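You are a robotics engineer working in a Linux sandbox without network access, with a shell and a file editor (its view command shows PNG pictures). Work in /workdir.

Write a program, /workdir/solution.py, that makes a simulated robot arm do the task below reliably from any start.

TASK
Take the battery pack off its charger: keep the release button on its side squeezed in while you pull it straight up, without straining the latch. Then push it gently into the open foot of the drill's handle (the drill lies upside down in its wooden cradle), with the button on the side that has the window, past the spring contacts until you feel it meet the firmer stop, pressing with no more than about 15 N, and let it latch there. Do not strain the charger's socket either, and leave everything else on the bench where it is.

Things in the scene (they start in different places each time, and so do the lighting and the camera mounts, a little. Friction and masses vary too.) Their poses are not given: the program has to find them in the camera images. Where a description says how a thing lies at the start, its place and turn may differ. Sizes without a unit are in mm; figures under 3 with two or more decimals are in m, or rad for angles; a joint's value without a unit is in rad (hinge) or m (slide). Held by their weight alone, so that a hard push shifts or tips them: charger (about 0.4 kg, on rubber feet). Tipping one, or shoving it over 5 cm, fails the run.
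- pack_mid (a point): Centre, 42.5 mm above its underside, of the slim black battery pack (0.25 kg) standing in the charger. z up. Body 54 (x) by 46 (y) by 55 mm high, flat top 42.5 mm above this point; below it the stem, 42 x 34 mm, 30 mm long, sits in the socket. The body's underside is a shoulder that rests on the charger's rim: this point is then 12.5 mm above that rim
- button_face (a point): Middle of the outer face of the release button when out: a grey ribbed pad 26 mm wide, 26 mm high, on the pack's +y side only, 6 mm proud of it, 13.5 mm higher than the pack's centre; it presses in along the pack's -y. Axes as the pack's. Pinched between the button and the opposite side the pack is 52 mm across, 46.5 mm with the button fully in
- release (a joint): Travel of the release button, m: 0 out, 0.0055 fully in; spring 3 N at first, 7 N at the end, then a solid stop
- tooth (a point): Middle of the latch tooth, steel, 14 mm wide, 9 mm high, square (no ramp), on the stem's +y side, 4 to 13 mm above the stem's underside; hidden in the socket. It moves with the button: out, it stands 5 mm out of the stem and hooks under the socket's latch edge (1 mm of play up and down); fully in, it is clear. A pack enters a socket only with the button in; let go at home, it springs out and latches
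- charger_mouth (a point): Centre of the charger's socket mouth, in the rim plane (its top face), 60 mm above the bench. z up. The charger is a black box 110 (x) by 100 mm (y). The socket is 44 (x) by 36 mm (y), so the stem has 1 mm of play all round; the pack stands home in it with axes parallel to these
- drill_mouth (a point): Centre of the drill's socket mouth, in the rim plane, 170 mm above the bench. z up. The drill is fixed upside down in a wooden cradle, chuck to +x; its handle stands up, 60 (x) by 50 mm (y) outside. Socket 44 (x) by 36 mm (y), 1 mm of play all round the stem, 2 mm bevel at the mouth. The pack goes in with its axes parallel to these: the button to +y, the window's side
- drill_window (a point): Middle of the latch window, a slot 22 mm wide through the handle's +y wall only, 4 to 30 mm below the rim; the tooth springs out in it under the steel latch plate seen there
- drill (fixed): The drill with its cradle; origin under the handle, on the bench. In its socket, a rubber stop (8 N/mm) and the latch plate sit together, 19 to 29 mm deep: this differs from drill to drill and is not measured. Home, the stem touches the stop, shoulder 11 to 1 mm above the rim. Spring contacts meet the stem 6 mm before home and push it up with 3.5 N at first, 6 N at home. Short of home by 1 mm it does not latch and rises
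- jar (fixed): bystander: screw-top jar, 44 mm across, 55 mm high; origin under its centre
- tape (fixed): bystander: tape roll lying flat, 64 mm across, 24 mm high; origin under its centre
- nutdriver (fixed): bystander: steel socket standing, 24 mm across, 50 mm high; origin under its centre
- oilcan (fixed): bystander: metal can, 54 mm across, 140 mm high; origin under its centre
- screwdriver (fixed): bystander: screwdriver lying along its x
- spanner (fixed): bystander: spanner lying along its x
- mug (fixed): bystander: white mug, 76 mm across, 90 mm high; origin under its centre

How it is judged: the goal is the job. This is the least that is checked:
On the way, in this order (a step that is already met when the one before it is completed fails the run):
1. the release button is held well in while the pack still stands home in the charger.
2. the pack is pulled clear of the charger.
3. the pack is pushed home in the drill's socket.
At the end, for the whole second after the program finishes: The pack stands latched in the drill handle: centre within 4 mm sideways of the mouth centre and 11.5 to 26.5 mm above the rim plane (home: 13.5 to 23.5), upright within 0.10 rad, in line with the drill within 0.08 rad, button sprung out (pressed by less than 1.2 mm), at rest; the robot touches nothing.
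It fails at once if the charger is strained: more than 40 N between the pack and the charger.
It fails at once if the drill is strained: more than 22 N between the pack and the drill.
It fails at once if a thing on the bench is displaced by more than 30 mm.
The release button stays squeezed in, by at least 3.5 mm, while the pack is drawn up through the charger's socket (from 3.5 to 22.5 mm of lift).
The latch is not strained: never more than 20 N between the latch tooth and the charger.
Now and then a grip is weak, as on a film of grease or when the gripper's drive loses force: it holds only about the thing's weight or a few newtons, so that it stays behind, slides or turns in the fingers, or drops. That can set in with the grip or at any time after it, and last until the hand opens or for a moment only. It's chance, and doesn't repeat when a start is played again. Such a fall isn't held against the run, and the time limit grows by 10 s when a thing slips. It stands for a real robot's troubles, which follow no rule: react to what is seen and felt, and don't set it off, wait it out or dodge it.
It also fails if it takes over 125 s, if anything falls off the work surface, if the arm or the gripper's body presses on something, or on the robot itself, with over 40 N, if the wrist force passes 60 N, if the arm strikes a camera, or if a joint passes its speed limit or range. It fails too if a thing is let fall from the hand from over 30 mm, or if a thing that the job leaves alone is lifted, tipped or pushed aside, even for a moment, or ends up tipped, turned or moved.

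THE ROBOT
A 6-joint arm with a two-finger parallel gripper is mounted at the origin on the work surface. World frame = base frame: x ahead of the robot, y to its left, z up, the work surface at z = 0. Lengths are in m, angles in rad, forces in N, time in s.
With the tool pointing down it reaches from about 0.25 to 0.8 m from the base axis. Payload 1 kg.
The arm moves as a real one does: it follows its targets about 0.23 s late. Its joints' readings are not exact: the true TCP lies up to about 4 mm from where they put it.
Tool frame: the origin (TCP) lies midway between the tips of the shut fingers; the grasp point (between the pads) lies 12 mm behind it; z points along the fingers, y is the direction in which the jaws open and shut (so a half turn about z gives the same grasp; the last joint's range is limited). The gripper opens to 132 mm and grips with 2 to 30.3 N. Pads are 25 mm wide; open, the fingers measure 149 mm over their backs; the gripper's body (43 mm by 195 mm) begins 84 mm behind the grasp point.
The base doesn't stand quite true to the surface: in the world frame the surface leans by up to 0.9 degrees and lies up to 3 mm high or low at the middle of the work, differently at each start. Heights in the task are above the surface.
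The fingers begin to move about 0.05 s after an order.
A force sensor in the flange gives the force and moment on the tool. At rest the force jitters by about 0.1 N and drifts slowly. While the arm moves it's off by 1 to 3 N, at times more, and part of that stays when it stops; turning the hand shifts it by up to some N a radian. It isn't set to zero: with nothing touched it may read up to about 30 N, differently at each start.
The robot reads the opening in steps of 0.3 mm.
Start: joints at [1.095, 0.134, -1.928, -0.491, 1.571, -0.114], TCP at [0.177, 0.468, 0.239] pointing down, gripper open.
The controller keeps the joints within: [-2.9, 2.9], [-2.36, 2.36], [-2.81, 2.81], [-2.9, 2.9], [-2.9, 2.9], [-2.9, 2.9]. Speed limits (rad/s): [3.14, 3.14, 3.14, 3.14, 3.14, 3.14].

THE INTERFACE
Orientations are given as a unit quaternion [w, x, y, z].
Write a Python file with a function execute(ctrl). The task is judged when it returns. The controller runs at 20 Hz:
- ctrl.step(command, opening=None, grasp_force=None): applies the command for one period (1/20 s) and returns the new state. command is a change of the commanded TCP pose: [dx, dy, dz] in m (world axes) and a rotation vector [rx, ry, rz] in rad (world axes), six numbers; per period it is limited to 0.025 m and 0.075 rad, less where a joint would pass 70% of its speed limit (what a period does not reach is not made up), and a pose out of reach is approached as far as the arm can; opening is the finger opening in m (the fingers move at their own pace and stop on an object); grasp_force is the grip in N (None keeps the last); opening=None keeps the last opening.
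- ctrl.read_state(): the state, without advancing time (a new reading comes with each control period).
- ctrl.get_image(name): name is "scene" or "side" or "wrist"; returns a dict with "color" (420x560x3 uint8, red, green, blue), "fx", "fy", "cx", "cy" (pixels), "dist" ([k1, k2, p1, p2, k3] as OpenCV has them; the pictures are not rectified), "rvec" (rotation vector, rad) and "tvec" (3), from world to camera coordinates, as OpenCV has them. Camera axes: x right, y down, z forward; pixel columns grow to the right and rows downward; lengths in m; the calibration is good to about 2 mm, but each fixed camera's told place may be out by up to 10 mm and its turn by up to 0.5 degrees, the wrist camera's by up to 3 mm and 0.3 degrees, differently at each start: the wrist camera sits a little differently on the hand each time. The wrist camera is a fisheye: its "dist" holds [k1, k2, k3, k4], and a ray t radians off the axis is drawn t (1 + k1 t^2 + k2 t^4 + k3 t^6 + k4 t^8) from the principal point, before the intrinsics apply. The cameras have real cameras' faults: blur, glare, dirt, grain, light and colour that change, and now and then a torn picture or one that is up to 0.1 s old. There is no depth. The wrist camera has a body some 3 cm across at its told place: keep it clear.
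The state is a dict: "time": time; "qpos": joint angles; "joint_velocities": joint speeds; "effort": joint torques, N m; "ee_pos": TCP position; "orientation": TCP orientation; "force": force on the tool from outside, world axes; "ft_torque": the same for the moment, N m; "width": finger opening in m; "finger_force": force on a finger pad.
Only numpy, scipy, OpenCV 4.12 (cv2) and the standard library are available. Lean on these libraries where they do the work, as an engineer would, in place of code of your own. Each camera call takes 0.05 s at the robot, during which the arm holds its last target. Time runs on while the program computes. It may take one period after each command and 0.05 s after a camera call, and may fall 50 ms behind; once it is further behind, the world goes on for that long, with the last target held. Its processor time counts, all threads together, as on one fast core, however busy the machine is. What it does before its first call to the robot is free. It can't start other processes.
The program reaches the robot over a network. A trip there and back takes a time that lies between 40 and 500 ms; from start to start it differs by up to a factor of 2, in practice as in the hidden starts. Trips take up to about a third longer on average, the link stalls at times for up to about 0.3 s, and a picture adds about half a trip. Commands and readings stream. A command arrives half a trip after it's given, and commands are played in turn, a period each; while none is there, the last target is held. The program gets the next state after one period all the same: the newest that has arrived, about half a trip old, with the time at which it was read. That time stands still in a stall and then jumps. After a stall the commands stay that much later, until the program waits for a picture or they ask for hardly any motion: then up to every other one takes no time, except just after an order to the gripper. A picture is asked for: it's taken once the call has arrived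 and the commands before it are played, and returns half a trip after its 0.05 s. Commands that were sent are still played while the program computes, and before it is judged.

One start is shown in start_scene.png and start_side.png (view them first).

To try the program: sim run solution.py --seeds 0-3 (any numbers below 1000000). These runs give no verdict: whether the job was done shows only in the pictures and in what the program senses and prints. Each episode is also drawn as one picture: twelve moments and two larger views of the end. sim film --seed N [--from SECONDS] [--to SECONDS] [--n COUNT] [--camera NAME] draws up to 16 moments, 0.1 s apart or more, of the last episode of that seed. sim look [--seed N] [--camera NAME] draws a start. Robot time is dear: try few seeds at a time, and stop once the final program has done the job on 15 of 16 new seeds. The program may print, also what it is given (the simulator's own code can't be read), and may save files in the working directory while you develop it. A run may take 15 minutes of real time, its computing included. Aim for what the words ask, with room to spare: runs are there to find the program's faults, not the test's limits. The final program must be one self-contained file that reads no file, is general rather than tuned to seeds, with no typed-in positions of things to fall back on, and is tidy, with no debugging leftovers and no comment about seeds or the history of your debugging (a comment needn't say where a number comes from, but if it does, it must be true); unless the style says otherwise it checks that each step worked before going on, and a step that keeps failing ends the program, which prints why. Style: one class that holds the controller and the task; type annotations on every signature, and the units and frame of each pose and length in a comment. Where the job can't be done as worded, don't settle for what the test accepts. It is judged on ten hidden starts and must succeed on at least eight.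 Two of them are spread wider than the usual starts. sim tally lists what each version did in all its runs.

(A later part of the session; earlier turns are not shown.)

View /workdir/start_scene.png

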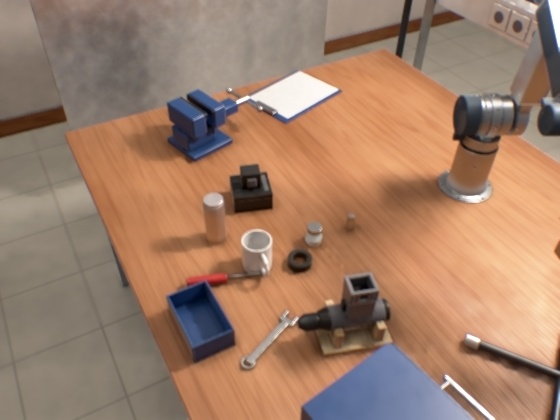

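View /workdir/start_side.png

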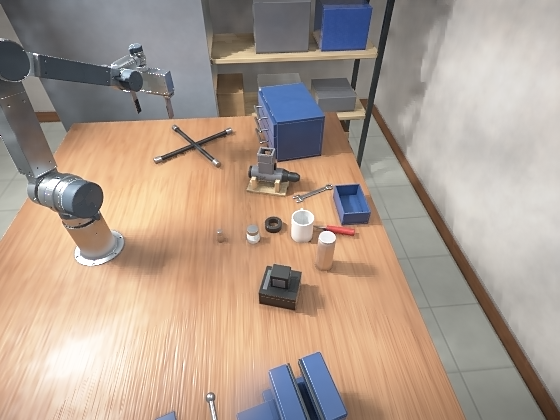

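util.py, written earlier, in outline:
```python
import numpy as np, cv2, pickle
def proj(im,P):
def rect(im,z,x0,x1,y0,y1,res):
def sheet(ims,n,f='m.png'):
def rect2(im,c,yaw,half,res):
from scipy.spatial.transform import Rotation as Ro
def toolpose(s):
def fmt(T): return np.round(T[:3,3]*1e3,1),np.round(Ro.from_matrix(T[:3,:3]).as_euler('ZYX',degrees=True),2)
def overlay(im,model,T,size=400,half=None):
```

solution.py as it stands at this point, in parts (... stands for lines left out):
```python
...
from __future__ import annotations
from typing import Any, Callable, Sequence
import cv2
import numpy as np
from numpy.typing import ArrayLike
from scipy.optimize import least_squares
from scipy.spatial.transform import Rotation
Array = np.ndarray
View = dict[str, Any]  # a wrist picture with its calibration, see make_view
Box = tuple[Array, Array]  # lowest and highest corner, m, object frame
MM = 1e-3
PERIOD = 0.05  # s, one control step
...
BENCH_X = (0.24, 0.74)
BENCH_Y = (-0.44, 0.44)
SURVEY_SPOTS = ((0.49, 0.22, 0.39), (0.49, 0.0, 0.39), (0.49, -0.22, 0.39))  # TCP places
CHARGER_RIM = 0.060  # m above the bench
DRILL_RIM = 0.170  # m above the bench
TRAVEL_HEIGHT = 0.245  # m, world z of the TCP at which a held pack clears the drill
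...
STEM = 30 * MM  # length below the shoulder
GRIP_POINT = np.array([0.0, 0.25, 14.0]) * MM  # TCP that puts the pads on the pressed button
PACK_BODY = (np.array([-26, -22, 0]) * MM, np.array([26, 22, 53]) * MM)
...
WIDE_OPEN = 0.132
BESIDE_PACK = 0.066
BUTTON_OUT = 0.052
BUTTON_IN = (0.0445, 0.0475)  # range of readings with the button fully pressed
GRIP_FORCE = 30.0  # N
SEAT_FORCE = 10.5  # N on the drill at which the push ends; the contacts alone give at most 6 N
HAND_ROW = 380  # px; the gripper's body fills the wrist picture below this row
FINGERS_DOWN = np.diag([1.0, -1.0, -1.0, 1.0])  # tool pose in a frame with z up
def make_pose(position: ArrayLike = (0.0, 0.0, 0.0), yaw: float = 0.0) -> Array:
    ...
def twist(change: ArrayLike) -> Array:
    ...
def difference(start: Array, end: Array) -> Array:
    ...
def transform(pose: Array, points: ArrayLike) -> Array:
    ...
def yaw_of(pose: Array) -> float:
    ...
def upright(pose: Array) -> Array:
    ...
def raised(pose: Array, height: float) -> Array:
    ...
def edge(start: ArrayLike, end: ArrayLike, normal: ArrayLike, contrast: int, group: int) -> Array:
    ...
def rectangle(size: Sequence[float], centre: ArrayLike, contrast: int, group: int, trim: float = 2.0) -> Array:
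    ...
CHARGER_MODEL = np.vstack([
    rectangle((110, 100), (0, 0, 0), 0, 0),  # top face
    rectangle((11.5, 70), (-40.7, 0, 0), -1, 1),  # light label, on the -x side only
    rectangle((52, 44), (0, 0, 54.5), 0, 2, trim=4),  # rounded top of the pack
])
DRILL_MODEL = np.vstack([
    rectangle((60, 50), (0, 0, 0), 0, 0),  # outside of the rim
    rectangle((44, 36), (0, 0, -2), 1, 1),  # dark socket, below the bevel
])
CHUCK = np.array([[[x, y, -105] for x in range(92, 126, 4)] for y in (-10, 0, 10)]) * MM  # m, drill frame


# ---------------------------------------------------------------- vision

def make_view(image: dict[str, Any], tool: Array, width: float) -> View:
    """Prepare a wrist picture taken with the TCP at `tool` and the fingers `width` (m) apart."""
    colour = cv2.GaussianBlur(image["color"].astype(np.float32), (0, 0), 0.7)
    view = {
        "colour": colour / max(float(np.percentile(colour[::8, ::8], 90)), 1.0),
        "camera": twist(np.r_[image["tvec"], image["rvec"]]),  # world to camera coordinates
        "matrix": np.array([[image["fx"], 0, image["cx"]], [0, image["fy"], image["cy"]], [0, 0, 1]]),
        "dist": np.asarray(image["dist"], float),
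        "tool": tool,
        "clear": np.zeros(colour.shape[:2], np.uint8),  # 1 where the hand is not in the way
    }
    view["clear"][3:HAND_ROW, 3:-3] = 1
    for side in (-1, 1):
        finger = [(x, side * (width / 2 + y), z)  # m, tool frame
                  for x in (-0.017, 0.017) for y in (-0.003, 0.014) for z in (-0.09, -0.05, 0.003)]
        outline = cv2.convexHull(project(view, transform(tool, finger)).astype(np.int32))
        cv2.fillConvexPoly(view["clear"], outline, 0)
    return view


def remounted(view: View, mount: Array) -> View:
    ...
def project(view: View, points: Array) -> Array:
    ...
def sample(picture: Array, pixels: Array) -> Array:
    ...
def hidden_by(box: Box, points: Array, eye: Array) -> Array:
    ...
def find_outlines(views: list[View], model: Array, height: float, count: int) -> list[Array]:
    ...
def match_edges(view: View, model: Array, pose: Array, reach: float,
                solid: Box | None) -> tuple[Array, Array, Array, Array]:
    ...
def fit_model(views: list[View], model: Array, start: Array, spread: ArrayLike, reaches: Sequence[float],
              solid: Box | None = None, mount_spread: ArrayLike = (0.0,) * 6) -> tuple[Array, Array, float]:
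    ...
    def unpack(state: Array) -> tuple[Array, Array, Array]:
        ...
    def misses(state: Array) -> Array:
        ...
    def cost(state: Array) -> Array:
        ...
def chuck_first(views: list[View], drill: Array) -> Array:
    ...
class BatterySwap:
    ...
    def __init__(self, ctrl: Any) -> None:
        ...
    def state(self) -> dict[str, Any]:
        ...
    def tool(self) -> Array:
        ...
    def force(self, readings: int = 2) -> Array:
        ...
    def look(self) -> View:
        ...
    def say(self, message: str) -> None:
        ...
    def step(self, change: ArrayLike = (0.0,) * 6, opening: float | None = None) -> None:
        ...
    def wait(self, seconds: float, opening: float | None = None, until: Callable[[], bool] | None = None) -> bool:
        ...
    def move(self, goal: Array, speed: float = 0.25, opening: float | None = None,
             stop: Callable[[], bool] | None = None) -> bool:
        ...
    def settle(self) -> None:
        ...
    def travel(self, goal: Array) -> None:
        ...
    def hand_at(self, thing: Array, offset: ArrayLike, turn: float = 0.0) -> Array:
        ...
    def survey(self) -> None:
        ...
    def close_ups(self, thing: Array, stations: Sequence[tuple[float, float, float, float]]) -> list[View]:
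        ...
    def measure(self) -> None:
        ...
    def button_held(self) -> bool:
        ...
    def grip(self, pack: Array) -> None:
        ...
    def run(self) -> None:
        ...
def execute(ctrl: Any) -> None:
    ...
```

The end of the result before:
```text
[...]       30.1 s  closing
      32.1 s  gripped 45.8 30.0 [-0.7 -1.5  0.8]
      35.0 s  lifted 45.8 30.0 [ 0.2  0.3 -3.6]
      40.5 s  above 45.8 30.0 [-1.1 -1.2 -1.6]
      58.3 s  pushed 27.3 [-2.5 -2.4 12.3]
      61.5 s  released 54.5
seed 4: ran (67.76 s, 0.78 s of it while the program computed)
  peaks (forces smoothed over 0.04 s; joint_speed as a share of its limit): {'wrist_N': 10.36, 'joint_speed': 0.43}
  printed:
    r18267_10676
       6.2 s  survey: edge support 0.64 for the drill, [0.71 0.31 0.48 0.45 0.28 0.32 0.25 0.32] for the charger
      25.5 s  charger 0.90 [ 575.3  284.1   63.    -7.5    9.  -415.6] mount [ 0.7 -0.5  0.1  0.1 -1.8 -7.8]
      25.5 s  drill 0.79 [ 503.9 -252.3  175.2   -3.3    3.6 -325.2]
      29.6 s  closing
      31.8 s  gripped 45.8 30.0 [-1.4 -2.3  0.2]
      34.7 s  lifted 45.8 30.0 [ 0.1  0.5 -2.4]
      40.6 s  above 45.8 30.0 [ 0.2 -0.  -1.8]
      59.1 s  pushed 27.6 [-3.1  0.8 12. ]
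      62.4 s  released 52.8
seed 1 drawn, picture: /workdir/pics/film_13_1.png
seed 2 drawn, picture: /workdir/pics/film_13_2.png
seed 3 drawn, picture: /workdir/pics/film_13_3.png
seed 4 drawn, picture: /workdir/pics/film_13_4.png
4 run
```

```bash
cd /workdir; cat > show.py <<'E'
from util import *
import sys
def load(n): return pickle.load(open(f'data/{n}.pkl','rb'))
def pl(d,t0,t1,f):
    L=[x for x in d['log'] if t0<x[2]['time']<t1]; t=[x[2]['time'] for x in L]; g=lambda k:np.array([x[2][k] for x in L])
    Rm=toolpose(L[0][2])[:3,:3]*[1,-1,-1]; z=lambda a:a-a[:5].mean(0); c=np.array([x[0] for x in L])
    plot(t,[('F',z(g('force'))@Rm),('M',z(g('ft_torque'))@Rm),('z',g('ee_pos')[:,2]*1e3),('cmd-pos',np.clip((c-g('ee_pos'))@Rm*1e3,-4,4)),('w',np.clip(g('width')*1e3,40,68)),('ff',g('finger_force'))],f,H=190)
def bright(c): return (255*np.clip(c/np.percentile(c,99.5),0,1)**.75).astype(np.uint8)
if __name__=='__main__':
    d=load(sys.argv[1]); pl(d,float(sys.argv[2]),float(sys.argv[3]),'m2.png')
    ims=[]
    for x in d['ims']:
        if float(sys.argv[2])<x[2]['time']<float(sys.argv[3]): ims.append(cv2.putText(bright(x[1]['color']),f"{x[2]['time']:.1f}",(5,20),0,.7,(0,0,255),2))
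    if ims: sheet(ims[:16],4)
E
python3 -c "
from show import *
D=[load(n) for n in 'r18266_10670 r18266_10672 r18266_10673 r18267_10676'.split()]
sheet([bright(x[1]['color'])[60:420,100:460] for d in D for x in d['ims'][12:]],6)
pl(D[3],28,44,'m2.png');pl(D[3],41,64,'m3.png')
"
```

View /workdir/m.png

View /workdir/m2.png

View /workdir/m3.png

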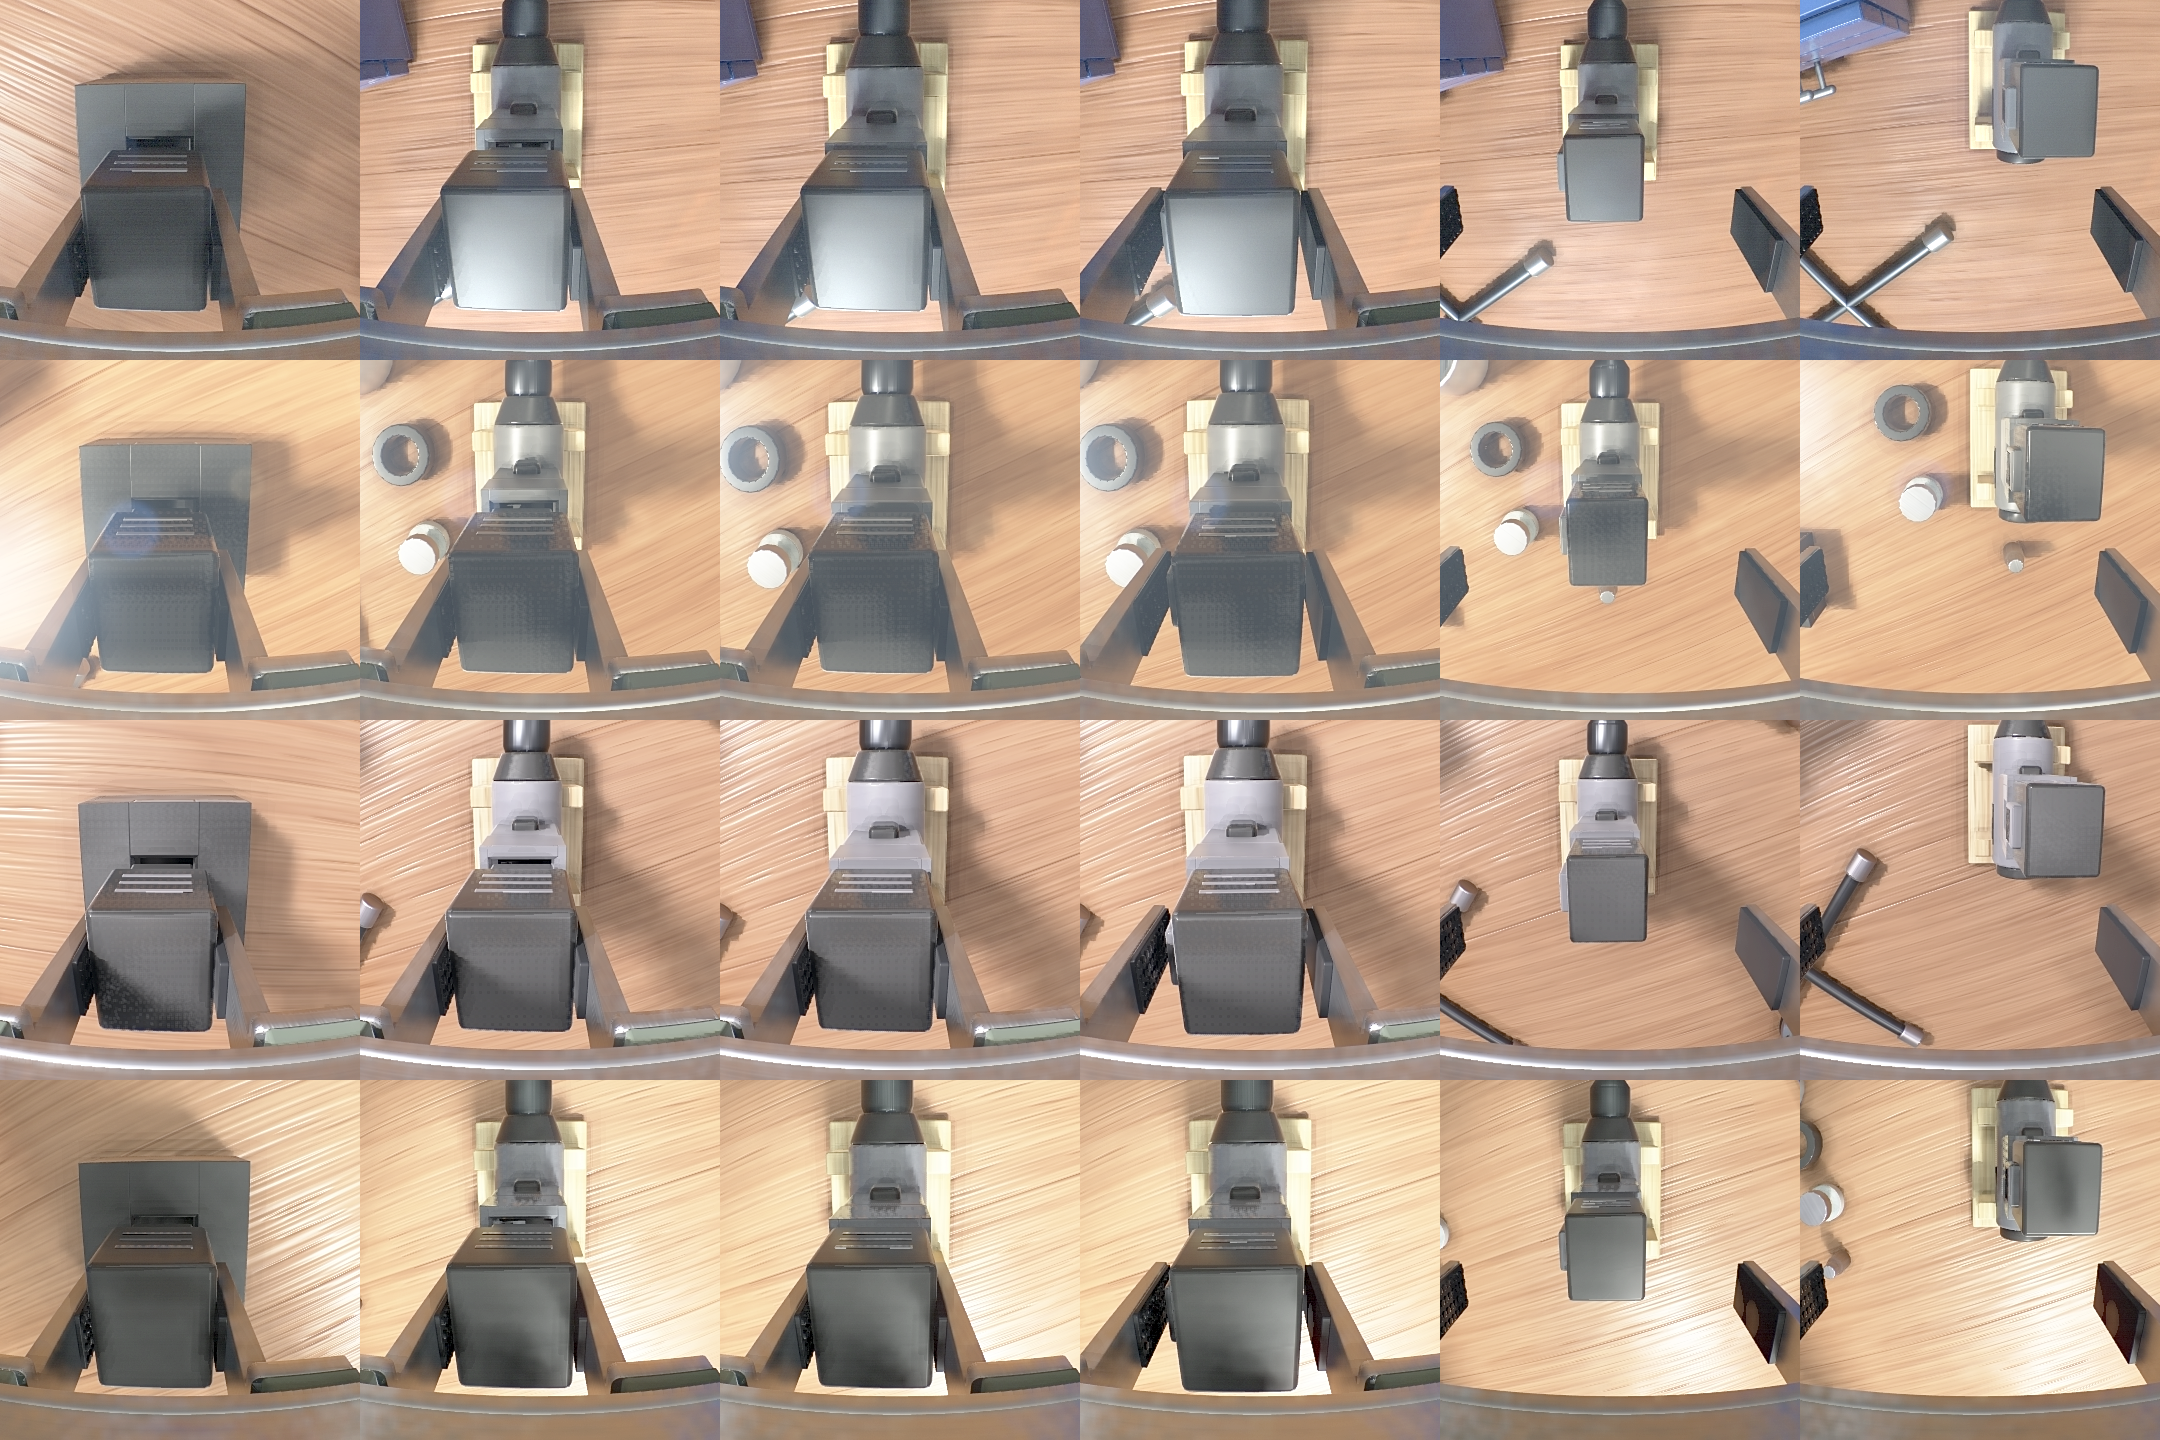

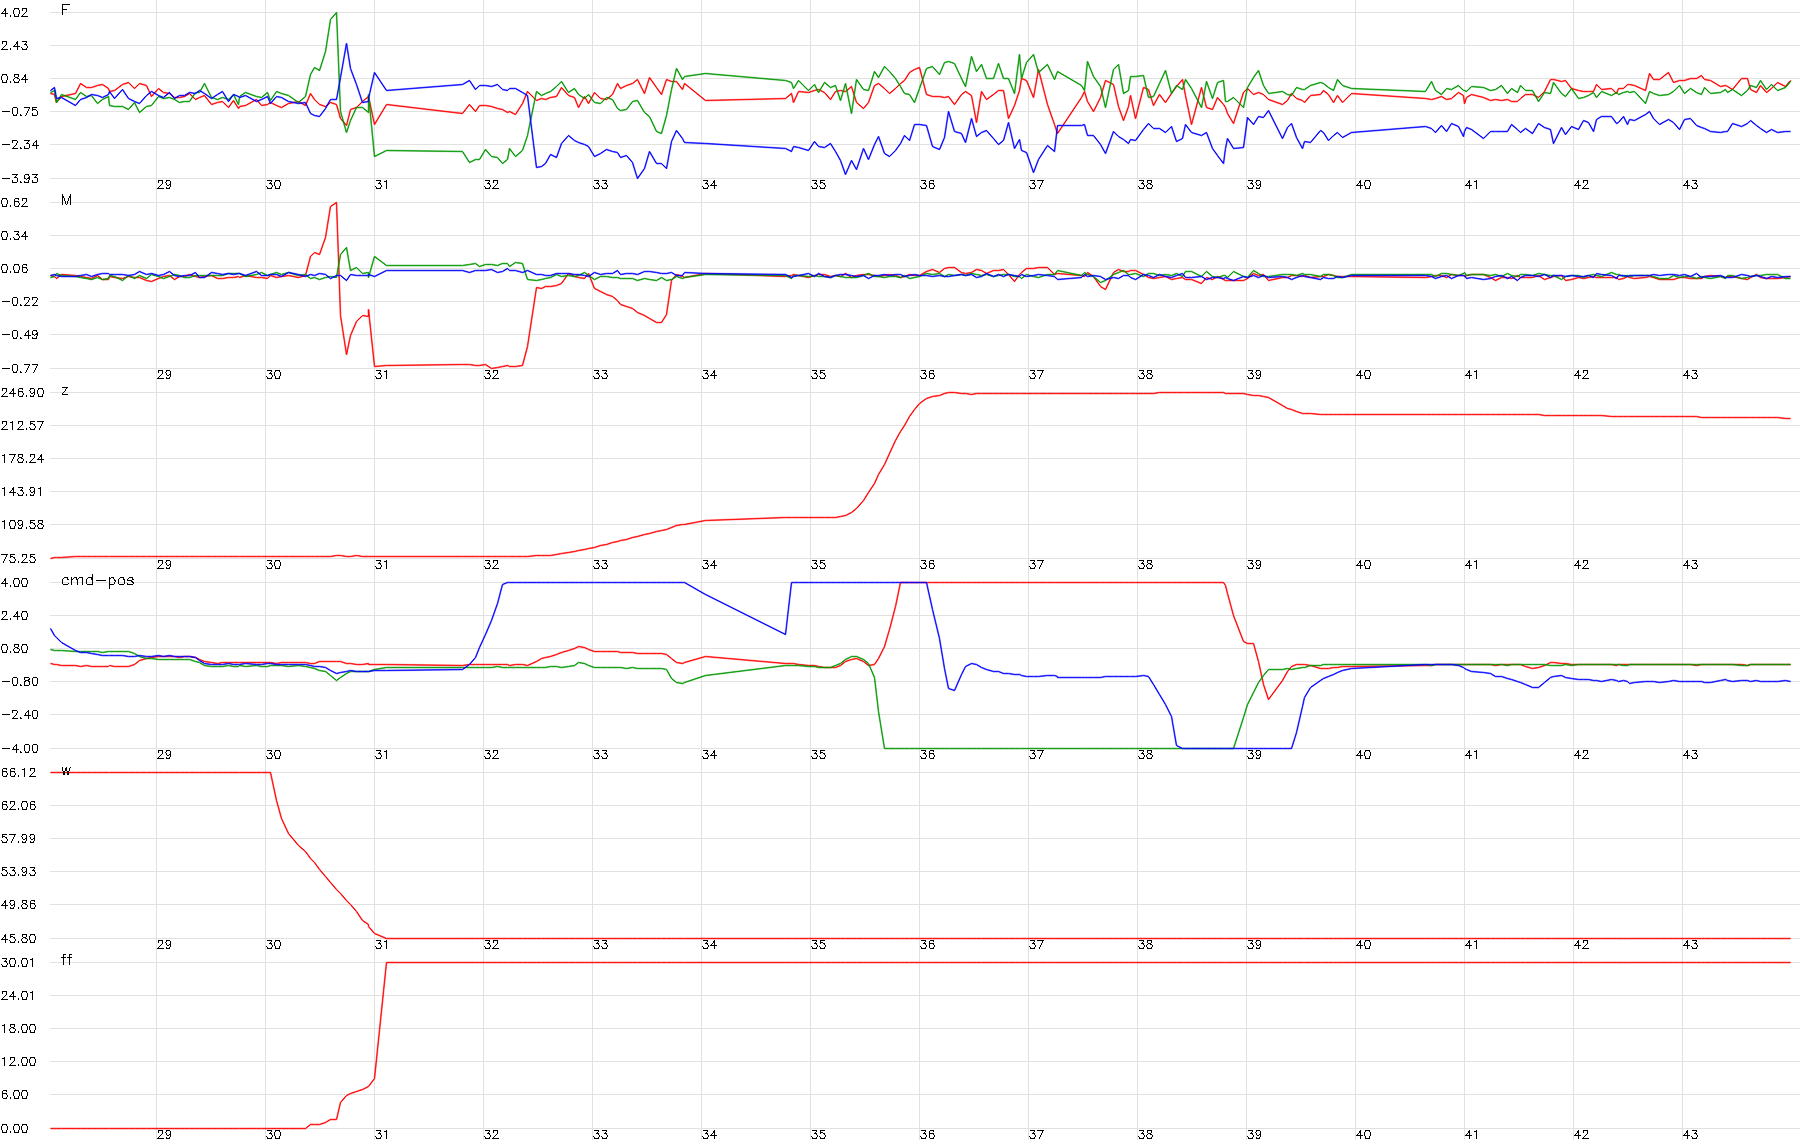

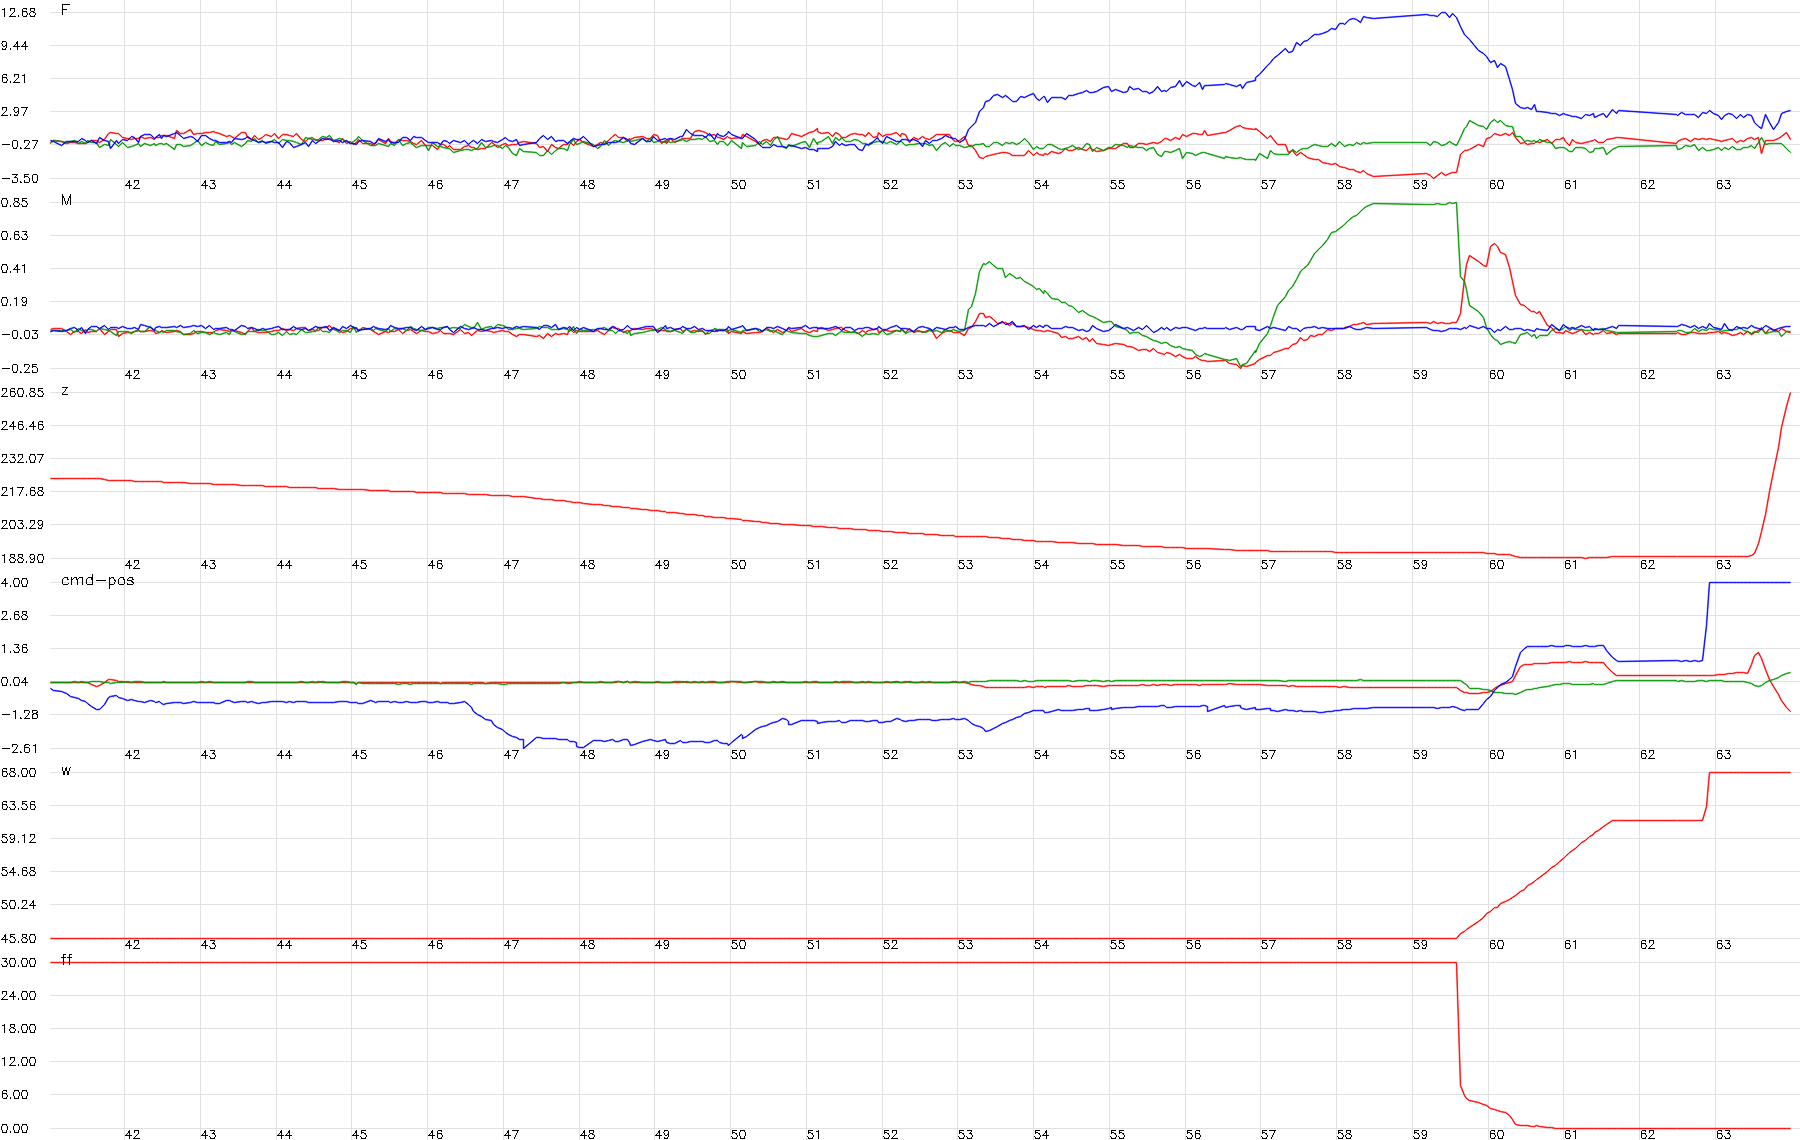

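```bash
cd /workdir; python3 - <<'E'
s=open('solution.py').read()
s=s.replace('''CHUCK = np''','''PACK_MODEL = np.vstack([
    rectangle((52.4, 44.4), (0, 0, 54.2), 0, 0, trim=4),  # top
    rectangle((53, 45), (0, 0, 0.5), 0, 0, trim=4),  # shoulder
    *(edge((26.4 * x, 22.4 * y, 3), (26.4 * x, 22.4 * y, 52), (0.7 * x, 0.7 * y, 0), 0, 0)  # corners
      for x in (-1, 1) for y in (-1, 1)),
    *(edge((27.3 * x, -14, z + 2 * side), (27.3 * x, 14, z + 2 * side), (0, 0, side), -1, 1)  # light stripes
      for x in (-1, 1) for z in (16, 26, 36) for side in (-1, 1)),
])
CHUCK = np''').replace("for y in (-0.003, 0.014)","for y in (0.0005, 0.014)")
open('solution.py','w').write(s)
E
cat > t6.py <<'E'
from show import *
from solution import *
import time
ims=[]
for n in 'r18266_10670 r18266_10672 r18266_10673 r18267_10676'.split():
    d=load(n); V=[remounted(make_view(x[1],toolpose(x[2]),x[2]['width']),d['mount']) for x in d['ims']]
    print(n)
    for i in (11,12,13,14,15):
        v=V[i]; nom=v['tool']@FINGERS_DOWN@make_pose(-GRIP_POINT)
        sp=(3*MM,.5*MM,4*MM,.003,.05,.003); t=time.process_time()
        p,_,s=fit_model([v],PACK_MODEL,nom,sp,(6,3,2),PACK_BODY); t=time.process_time()-t
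        alt=[fit_model([v],PACK_MODEL,nom@twist([0,0,z*MM,0,0,0])@make_pose((0,0,.026))@twist([0,0,0,0,a,0])@make_pose((0,0,-.026)),sp,(8,4,2),PACK_BODY) for z in (6,-6,-12,-18) for a in(-.2,0,.2)]
        alt=[(round(a[2],2),np.round(difference(np.eye(4),np.linalg.inv(nom)@a[0])[[0,2,4]]*1e3).tolist()) for a in sorted(alt,key=lambda a:-a[2])[:3]]
        print(i,np.round(difference(np.eye(4),np.linalg.inv(nom)@p)*1e3,1),'tip',np.round(transform(np.linalg.inv(nom)@p,[0,0,-.03])*1e3,1),round(s,2),round(t,3),alt)
        if i in(11,13,15):
            c=remounted(v,np.eye(4))['camera']; im=dict(d['ims'][i][1],rvec=cv2.Rodrigues(c[:3,:3])[0].ravel(),tvec=c[:3,3]); ims.append(overlay(im,PACK_MODEL,p,450))
    for vs,base in ((V[7:11],d['charger']),(V[16:],d['drill'])):
        f=[fit_model(vs,PACK_MODEL,raised(base,z*MM),(2*MM,2*MM,4*MM,.02,.02,.02),(6,3,2),PACK_BODY) for z in (0,6,12,18,24,30)]
        print('  ',[(round(a[2],2),np.round((np.linalg.inv(base)@a[0])[:3,3]*1e3,1).tolist()) for a in f])
sheet(ims,3)
E
python3 t6.py
```

View /workdir/m.png

```text
r18266_10670
11 [ 0.5 -0.3 -0.4 -0.   0.7 -0.5] tip [  0.5  -0.3 -30.4] 0.31 0.012 [(0.31, [0.0, -0.0, 4.0]), (0.24, [-1.0, -15.0, -7.0]), (0.24, [-9.0, -19.0, 231.0])]
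12 [ 0.6 -0.3 -0.4  0.   1.3 -0.4] tip [  0.5  -0.3 -30.4] 0.31 0.01 [(0.3, [1.0, -1.0, -3.0]), (0.27, [1.0, -1.0, -24.0]), (0.25, [-9.0, -18.0, 231.0])]
13 [ 0.9 -0.2  0.6  0.   3.1 -0.1] tip [  0.8  -0.2 -29.4] 0.26 0.012 [(0.32, [-0.0, -2.0, 16.0]), (0.26, [-0.0, -19.0, -37.0]), (0.24, [-6.0, -10.0, 232.0])]
14 [ 0.7 -0.2  0.3 -0.1  4.  -0.4] tip [  0.6  -0.2 -29.7] 0.3 0.012 [(0.31, [-0.0, -2.0, 13.0]), (0.24, [-0.0, -12.0, 17.0]), (0.23, [-6.0, -10.0, 234.0])]
15 [ 1.8 -0.5  4.3  2.   3.8  0.7] tip [  1.7  -0.5 -25.7] 0.34 0.011 [(0.31, [-0.0, -5.0, -16.0]), (0.27, [-5.0, 3.0, 140.0]), (0.26, [-1.0, 6.0, 12.0])]
   [(0.57, [0.7, 0.2, 1.2]), (0.53, [0.5, 0.0, 2.0]), (0.47, [0.9, -1.1, 9.6]), (0.44, [0.3, -2.2, 17.6]), (0.42, [0.6, -1.6, 18.2]), (0.34, [0.6, -0.9, 28.5])]
   [(0.6, [0.4, -2.0, 0.6]), (0.58, [0.6, -2.7, 1.8]), (0.44, [0.4, -1.0, 11.4]), (0.44, [0.6, -0.9, 14.7]), (0.4, [0.5, -1.3, 23.0]), (0.38, [0.6, -0.7, 31.7])]
r18266_10672
11 [-0.9  0.4 -1.  -0.3  4.6  0.1] tip [ -1.    0.4 -31. ] 0.32 0.011 [(0.3, [-0.0, -1.0, -5.0]), (0.26, [-0.0, 2.0, 11.0]), (0.21, [-2.0, -6.0, 71.0])]
12 [-1.1  0.  -1.1 -0.1 11.3  0. ] tip [ -1.4   0.  -31.1] 0.28 0.011 [(0.24, [0.0, -1.0, -15.0]), (0.23, [0.0, 3.0, 18.0]), (0.22, [-2.0, -13.0, 18.0])]
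13 [-1.2  0.  -0.9 -0.2 17.3 -0.3] tip [ -1.7   0.  -30.9] 0.26 0.011 [(0.25, [-1.0, 1.0, 21.0]), (0.21, [-2.0, -11.0, 30.0]), (0.21, [-5.0, 4.0, 199.0])]
14 [-1.4  0.  -0.8 -0.2 26.  -0.2] tip [ -2.2   0.  -30.8] 0.26 0.012 [(0.26, [-1.0, 1.0, 23.0]), (0.25, [-7.0, -9.0, 233.0]), (0.22, [-9.0, -13.0, 245.0])]
15 [ 0.4 -0.7  2.2  0.8 -7.3  0.5] tip [  0.6  -0.7 -27.8] 0.34 0.012 [(0.35, [1.0, 3.0, -12.0]), (0.23, [-6.0, 6.0, 231.0]), (0.23, [1.0, -10.0, -24.0])]
   [(0.59, [0.2, -0.1, -0.5]), (0.54, [0.3, -0.1, 1.5]), (0.43, [-0.0, -1.2, 9.0]), (0.38, [-0.5, -1.4, 16.4]), (0.37, [-0.1, -0.3, 18.2]), (0.3, [0.7, -1.1, 30.4])]
   [(0.56, [-1.1, -1.9, 2.8]), (0.58, [-1.3, -2.0, 4.4]), (0.58, [-1.3, -2.1, 5.3]), (0.48, [-1.1, -2.0, 13.7]), (0.43, [-0.8, -2.1, 25.5]), (0.43, [-0.7, -2.2, 26.2])]
r18266_10673
11 [-0.4  0.1  0.3 -0.2 -4.7 -0.1] tip [ -0.3   0.1 -29.7] 0.31 0.011 [(0.28, [2.0, 8.0, 2.0]), (0.22, [-1.0, -15.0, -28.0]), (0.22, [-3.0, -19.0, 63.0])]
12 [  0.1  -0.    0.7  -0.3 -15.7  -0.6] tip [  0.6  -0.1 -29.3] 0.33 0.012 [(0.33, [-0.0, 0.0, -6.0]), (0.3, [-1.0, -14.0, -7.0]), (0.27, [-0.0, -8.0, 0.0])]
13 [  0.2   0.1   0.8  -0.3 -17.4  -0.3] tip [  0.7   0.1 -29.2] 0.31 0.01 [(0.31, [0.0, 1.0, -17.0]), (0.27, [-0.0, -10.0, -3.0]), (0.27, [-0.0, -8.0, -1.0])]
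14 [ -0.   -0.4   0.8  -0.1 -10.9  -0.7] tip [  0.3  -0.4 -29.2] 0.3 0.012 [(0.33, [0.0, 1.0, -14.0]), (0.25, [-6.0, -18.0, 224.0]), (0.23, [-6.0, 4.0, 223.0])]
15 [  0.6  -0.8   3.5   1.6 -11.5   1.1] tip [  1.   -0.8 -26.5] 0.34 0.011 [(0.35, [1.0, 4.0, -14.0]), (0.23, [-5.0, -3.0, 206.0]), (0.23, [-5.0, -16.0, 216.0])]
   [(0.59, [0.2, -0.1, 1.1]), (0.6, [0.2, -0.1, 1.1]), (0.44, [-1.4, -0.4, 6.7]), (0.44, [0.2, 0.2, 12.0]), (0.36, [-0.6, -0.3, 21.2]), (0.34, [-0.4, 0.3, 32.1])]
   [(0.59, [-1.7, 0.1, -2.1]), (0.55, [-1.8, -0.0, -0.8]), (0.58, [-1.9, -1.0, 3.2]), (0.5, [-1.8, -0.5, 11.1]), (0.45, [-1.5, 0.3, 19.2]), (0.44, [-1.4, 0.4, 22.1])]
r18267_10676
11 [ 0.4  0.1  0.4 -0.6 -1.4 -0.7] tip [  0.4   0.1 -29.6] 0.32 0.009 [(0.3, [-1.0, -4.0, 1.0]), (0.29, [1.0, 0.0, -12.0]), (0.24, [-2.0, 3.0, -2.0])]
12 [-0.1  0.2 -0.  -0.4 11.5 -0.3] tip [ -0.4   0.1 -30. ] 0.35 0.009 [(0.33, [-2.0, -8.0, -5.0]), (0.24, [-2.0, -15.0, 18.0]), (0.23, [-3.0, 4.0, 54.0])]
13 [ 0.1 -0.5  0.6 -0.   9.4 -0.7] tip [ -0.1  -0.5 -29.4] 0.32 0.011 [(0.3, [-1.0, -6.0, -6.0]), (0.27, [0.0, -21.0, -4.0]), (0.24, [-1.0, -14.0, 1.0])]
14 [ 0.3 -0.5  0.8 -0.1  7.2 -0.7] tip [  0.1  -0.5 -29.2] 0.29 0.01 [(0.27, [-6.0, -10.0, 213.0]), (0.27, [-5.0, -4.0, 230.0]), (0.24, [-4.0, 11.0, 235.0])]
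15 [ 0.4  0.2  3.5  0.5 11.   0.5] tip [  0.    0.2 -26.5] 0.36 0.012 [(0.29, [-3.0, 2.0, 21.0]), (0.27, [-6.0, 7.0, 225.0]), (0.26, [-5.0, -2.0, 211.0])]
   [(0.56, [-0.4, 0.0, 0.1]), (0.56, [-0.4, -0.2, 1.1]), (0.43, [-1.0, -1.1, 8.1]), (0.41, [-0.4, -1.9, 18.9]), (0.4, [-0.4, -1.7, 21.6]), (0.36, [-0.3, -0.8, 28.8])]
   [(0.56, [-0.6, -1.5, 2.8]), (0.55, [-0.5, -1.5, 3.2]), (0.54, [-0.1, -1.3, 3.4]), (0.41, [-1.0, -0.6, 14.8]), (0.38, [-0.3, -1.0, 20.5]), (0.35, [0.1, -1.3, 29.0])]
```

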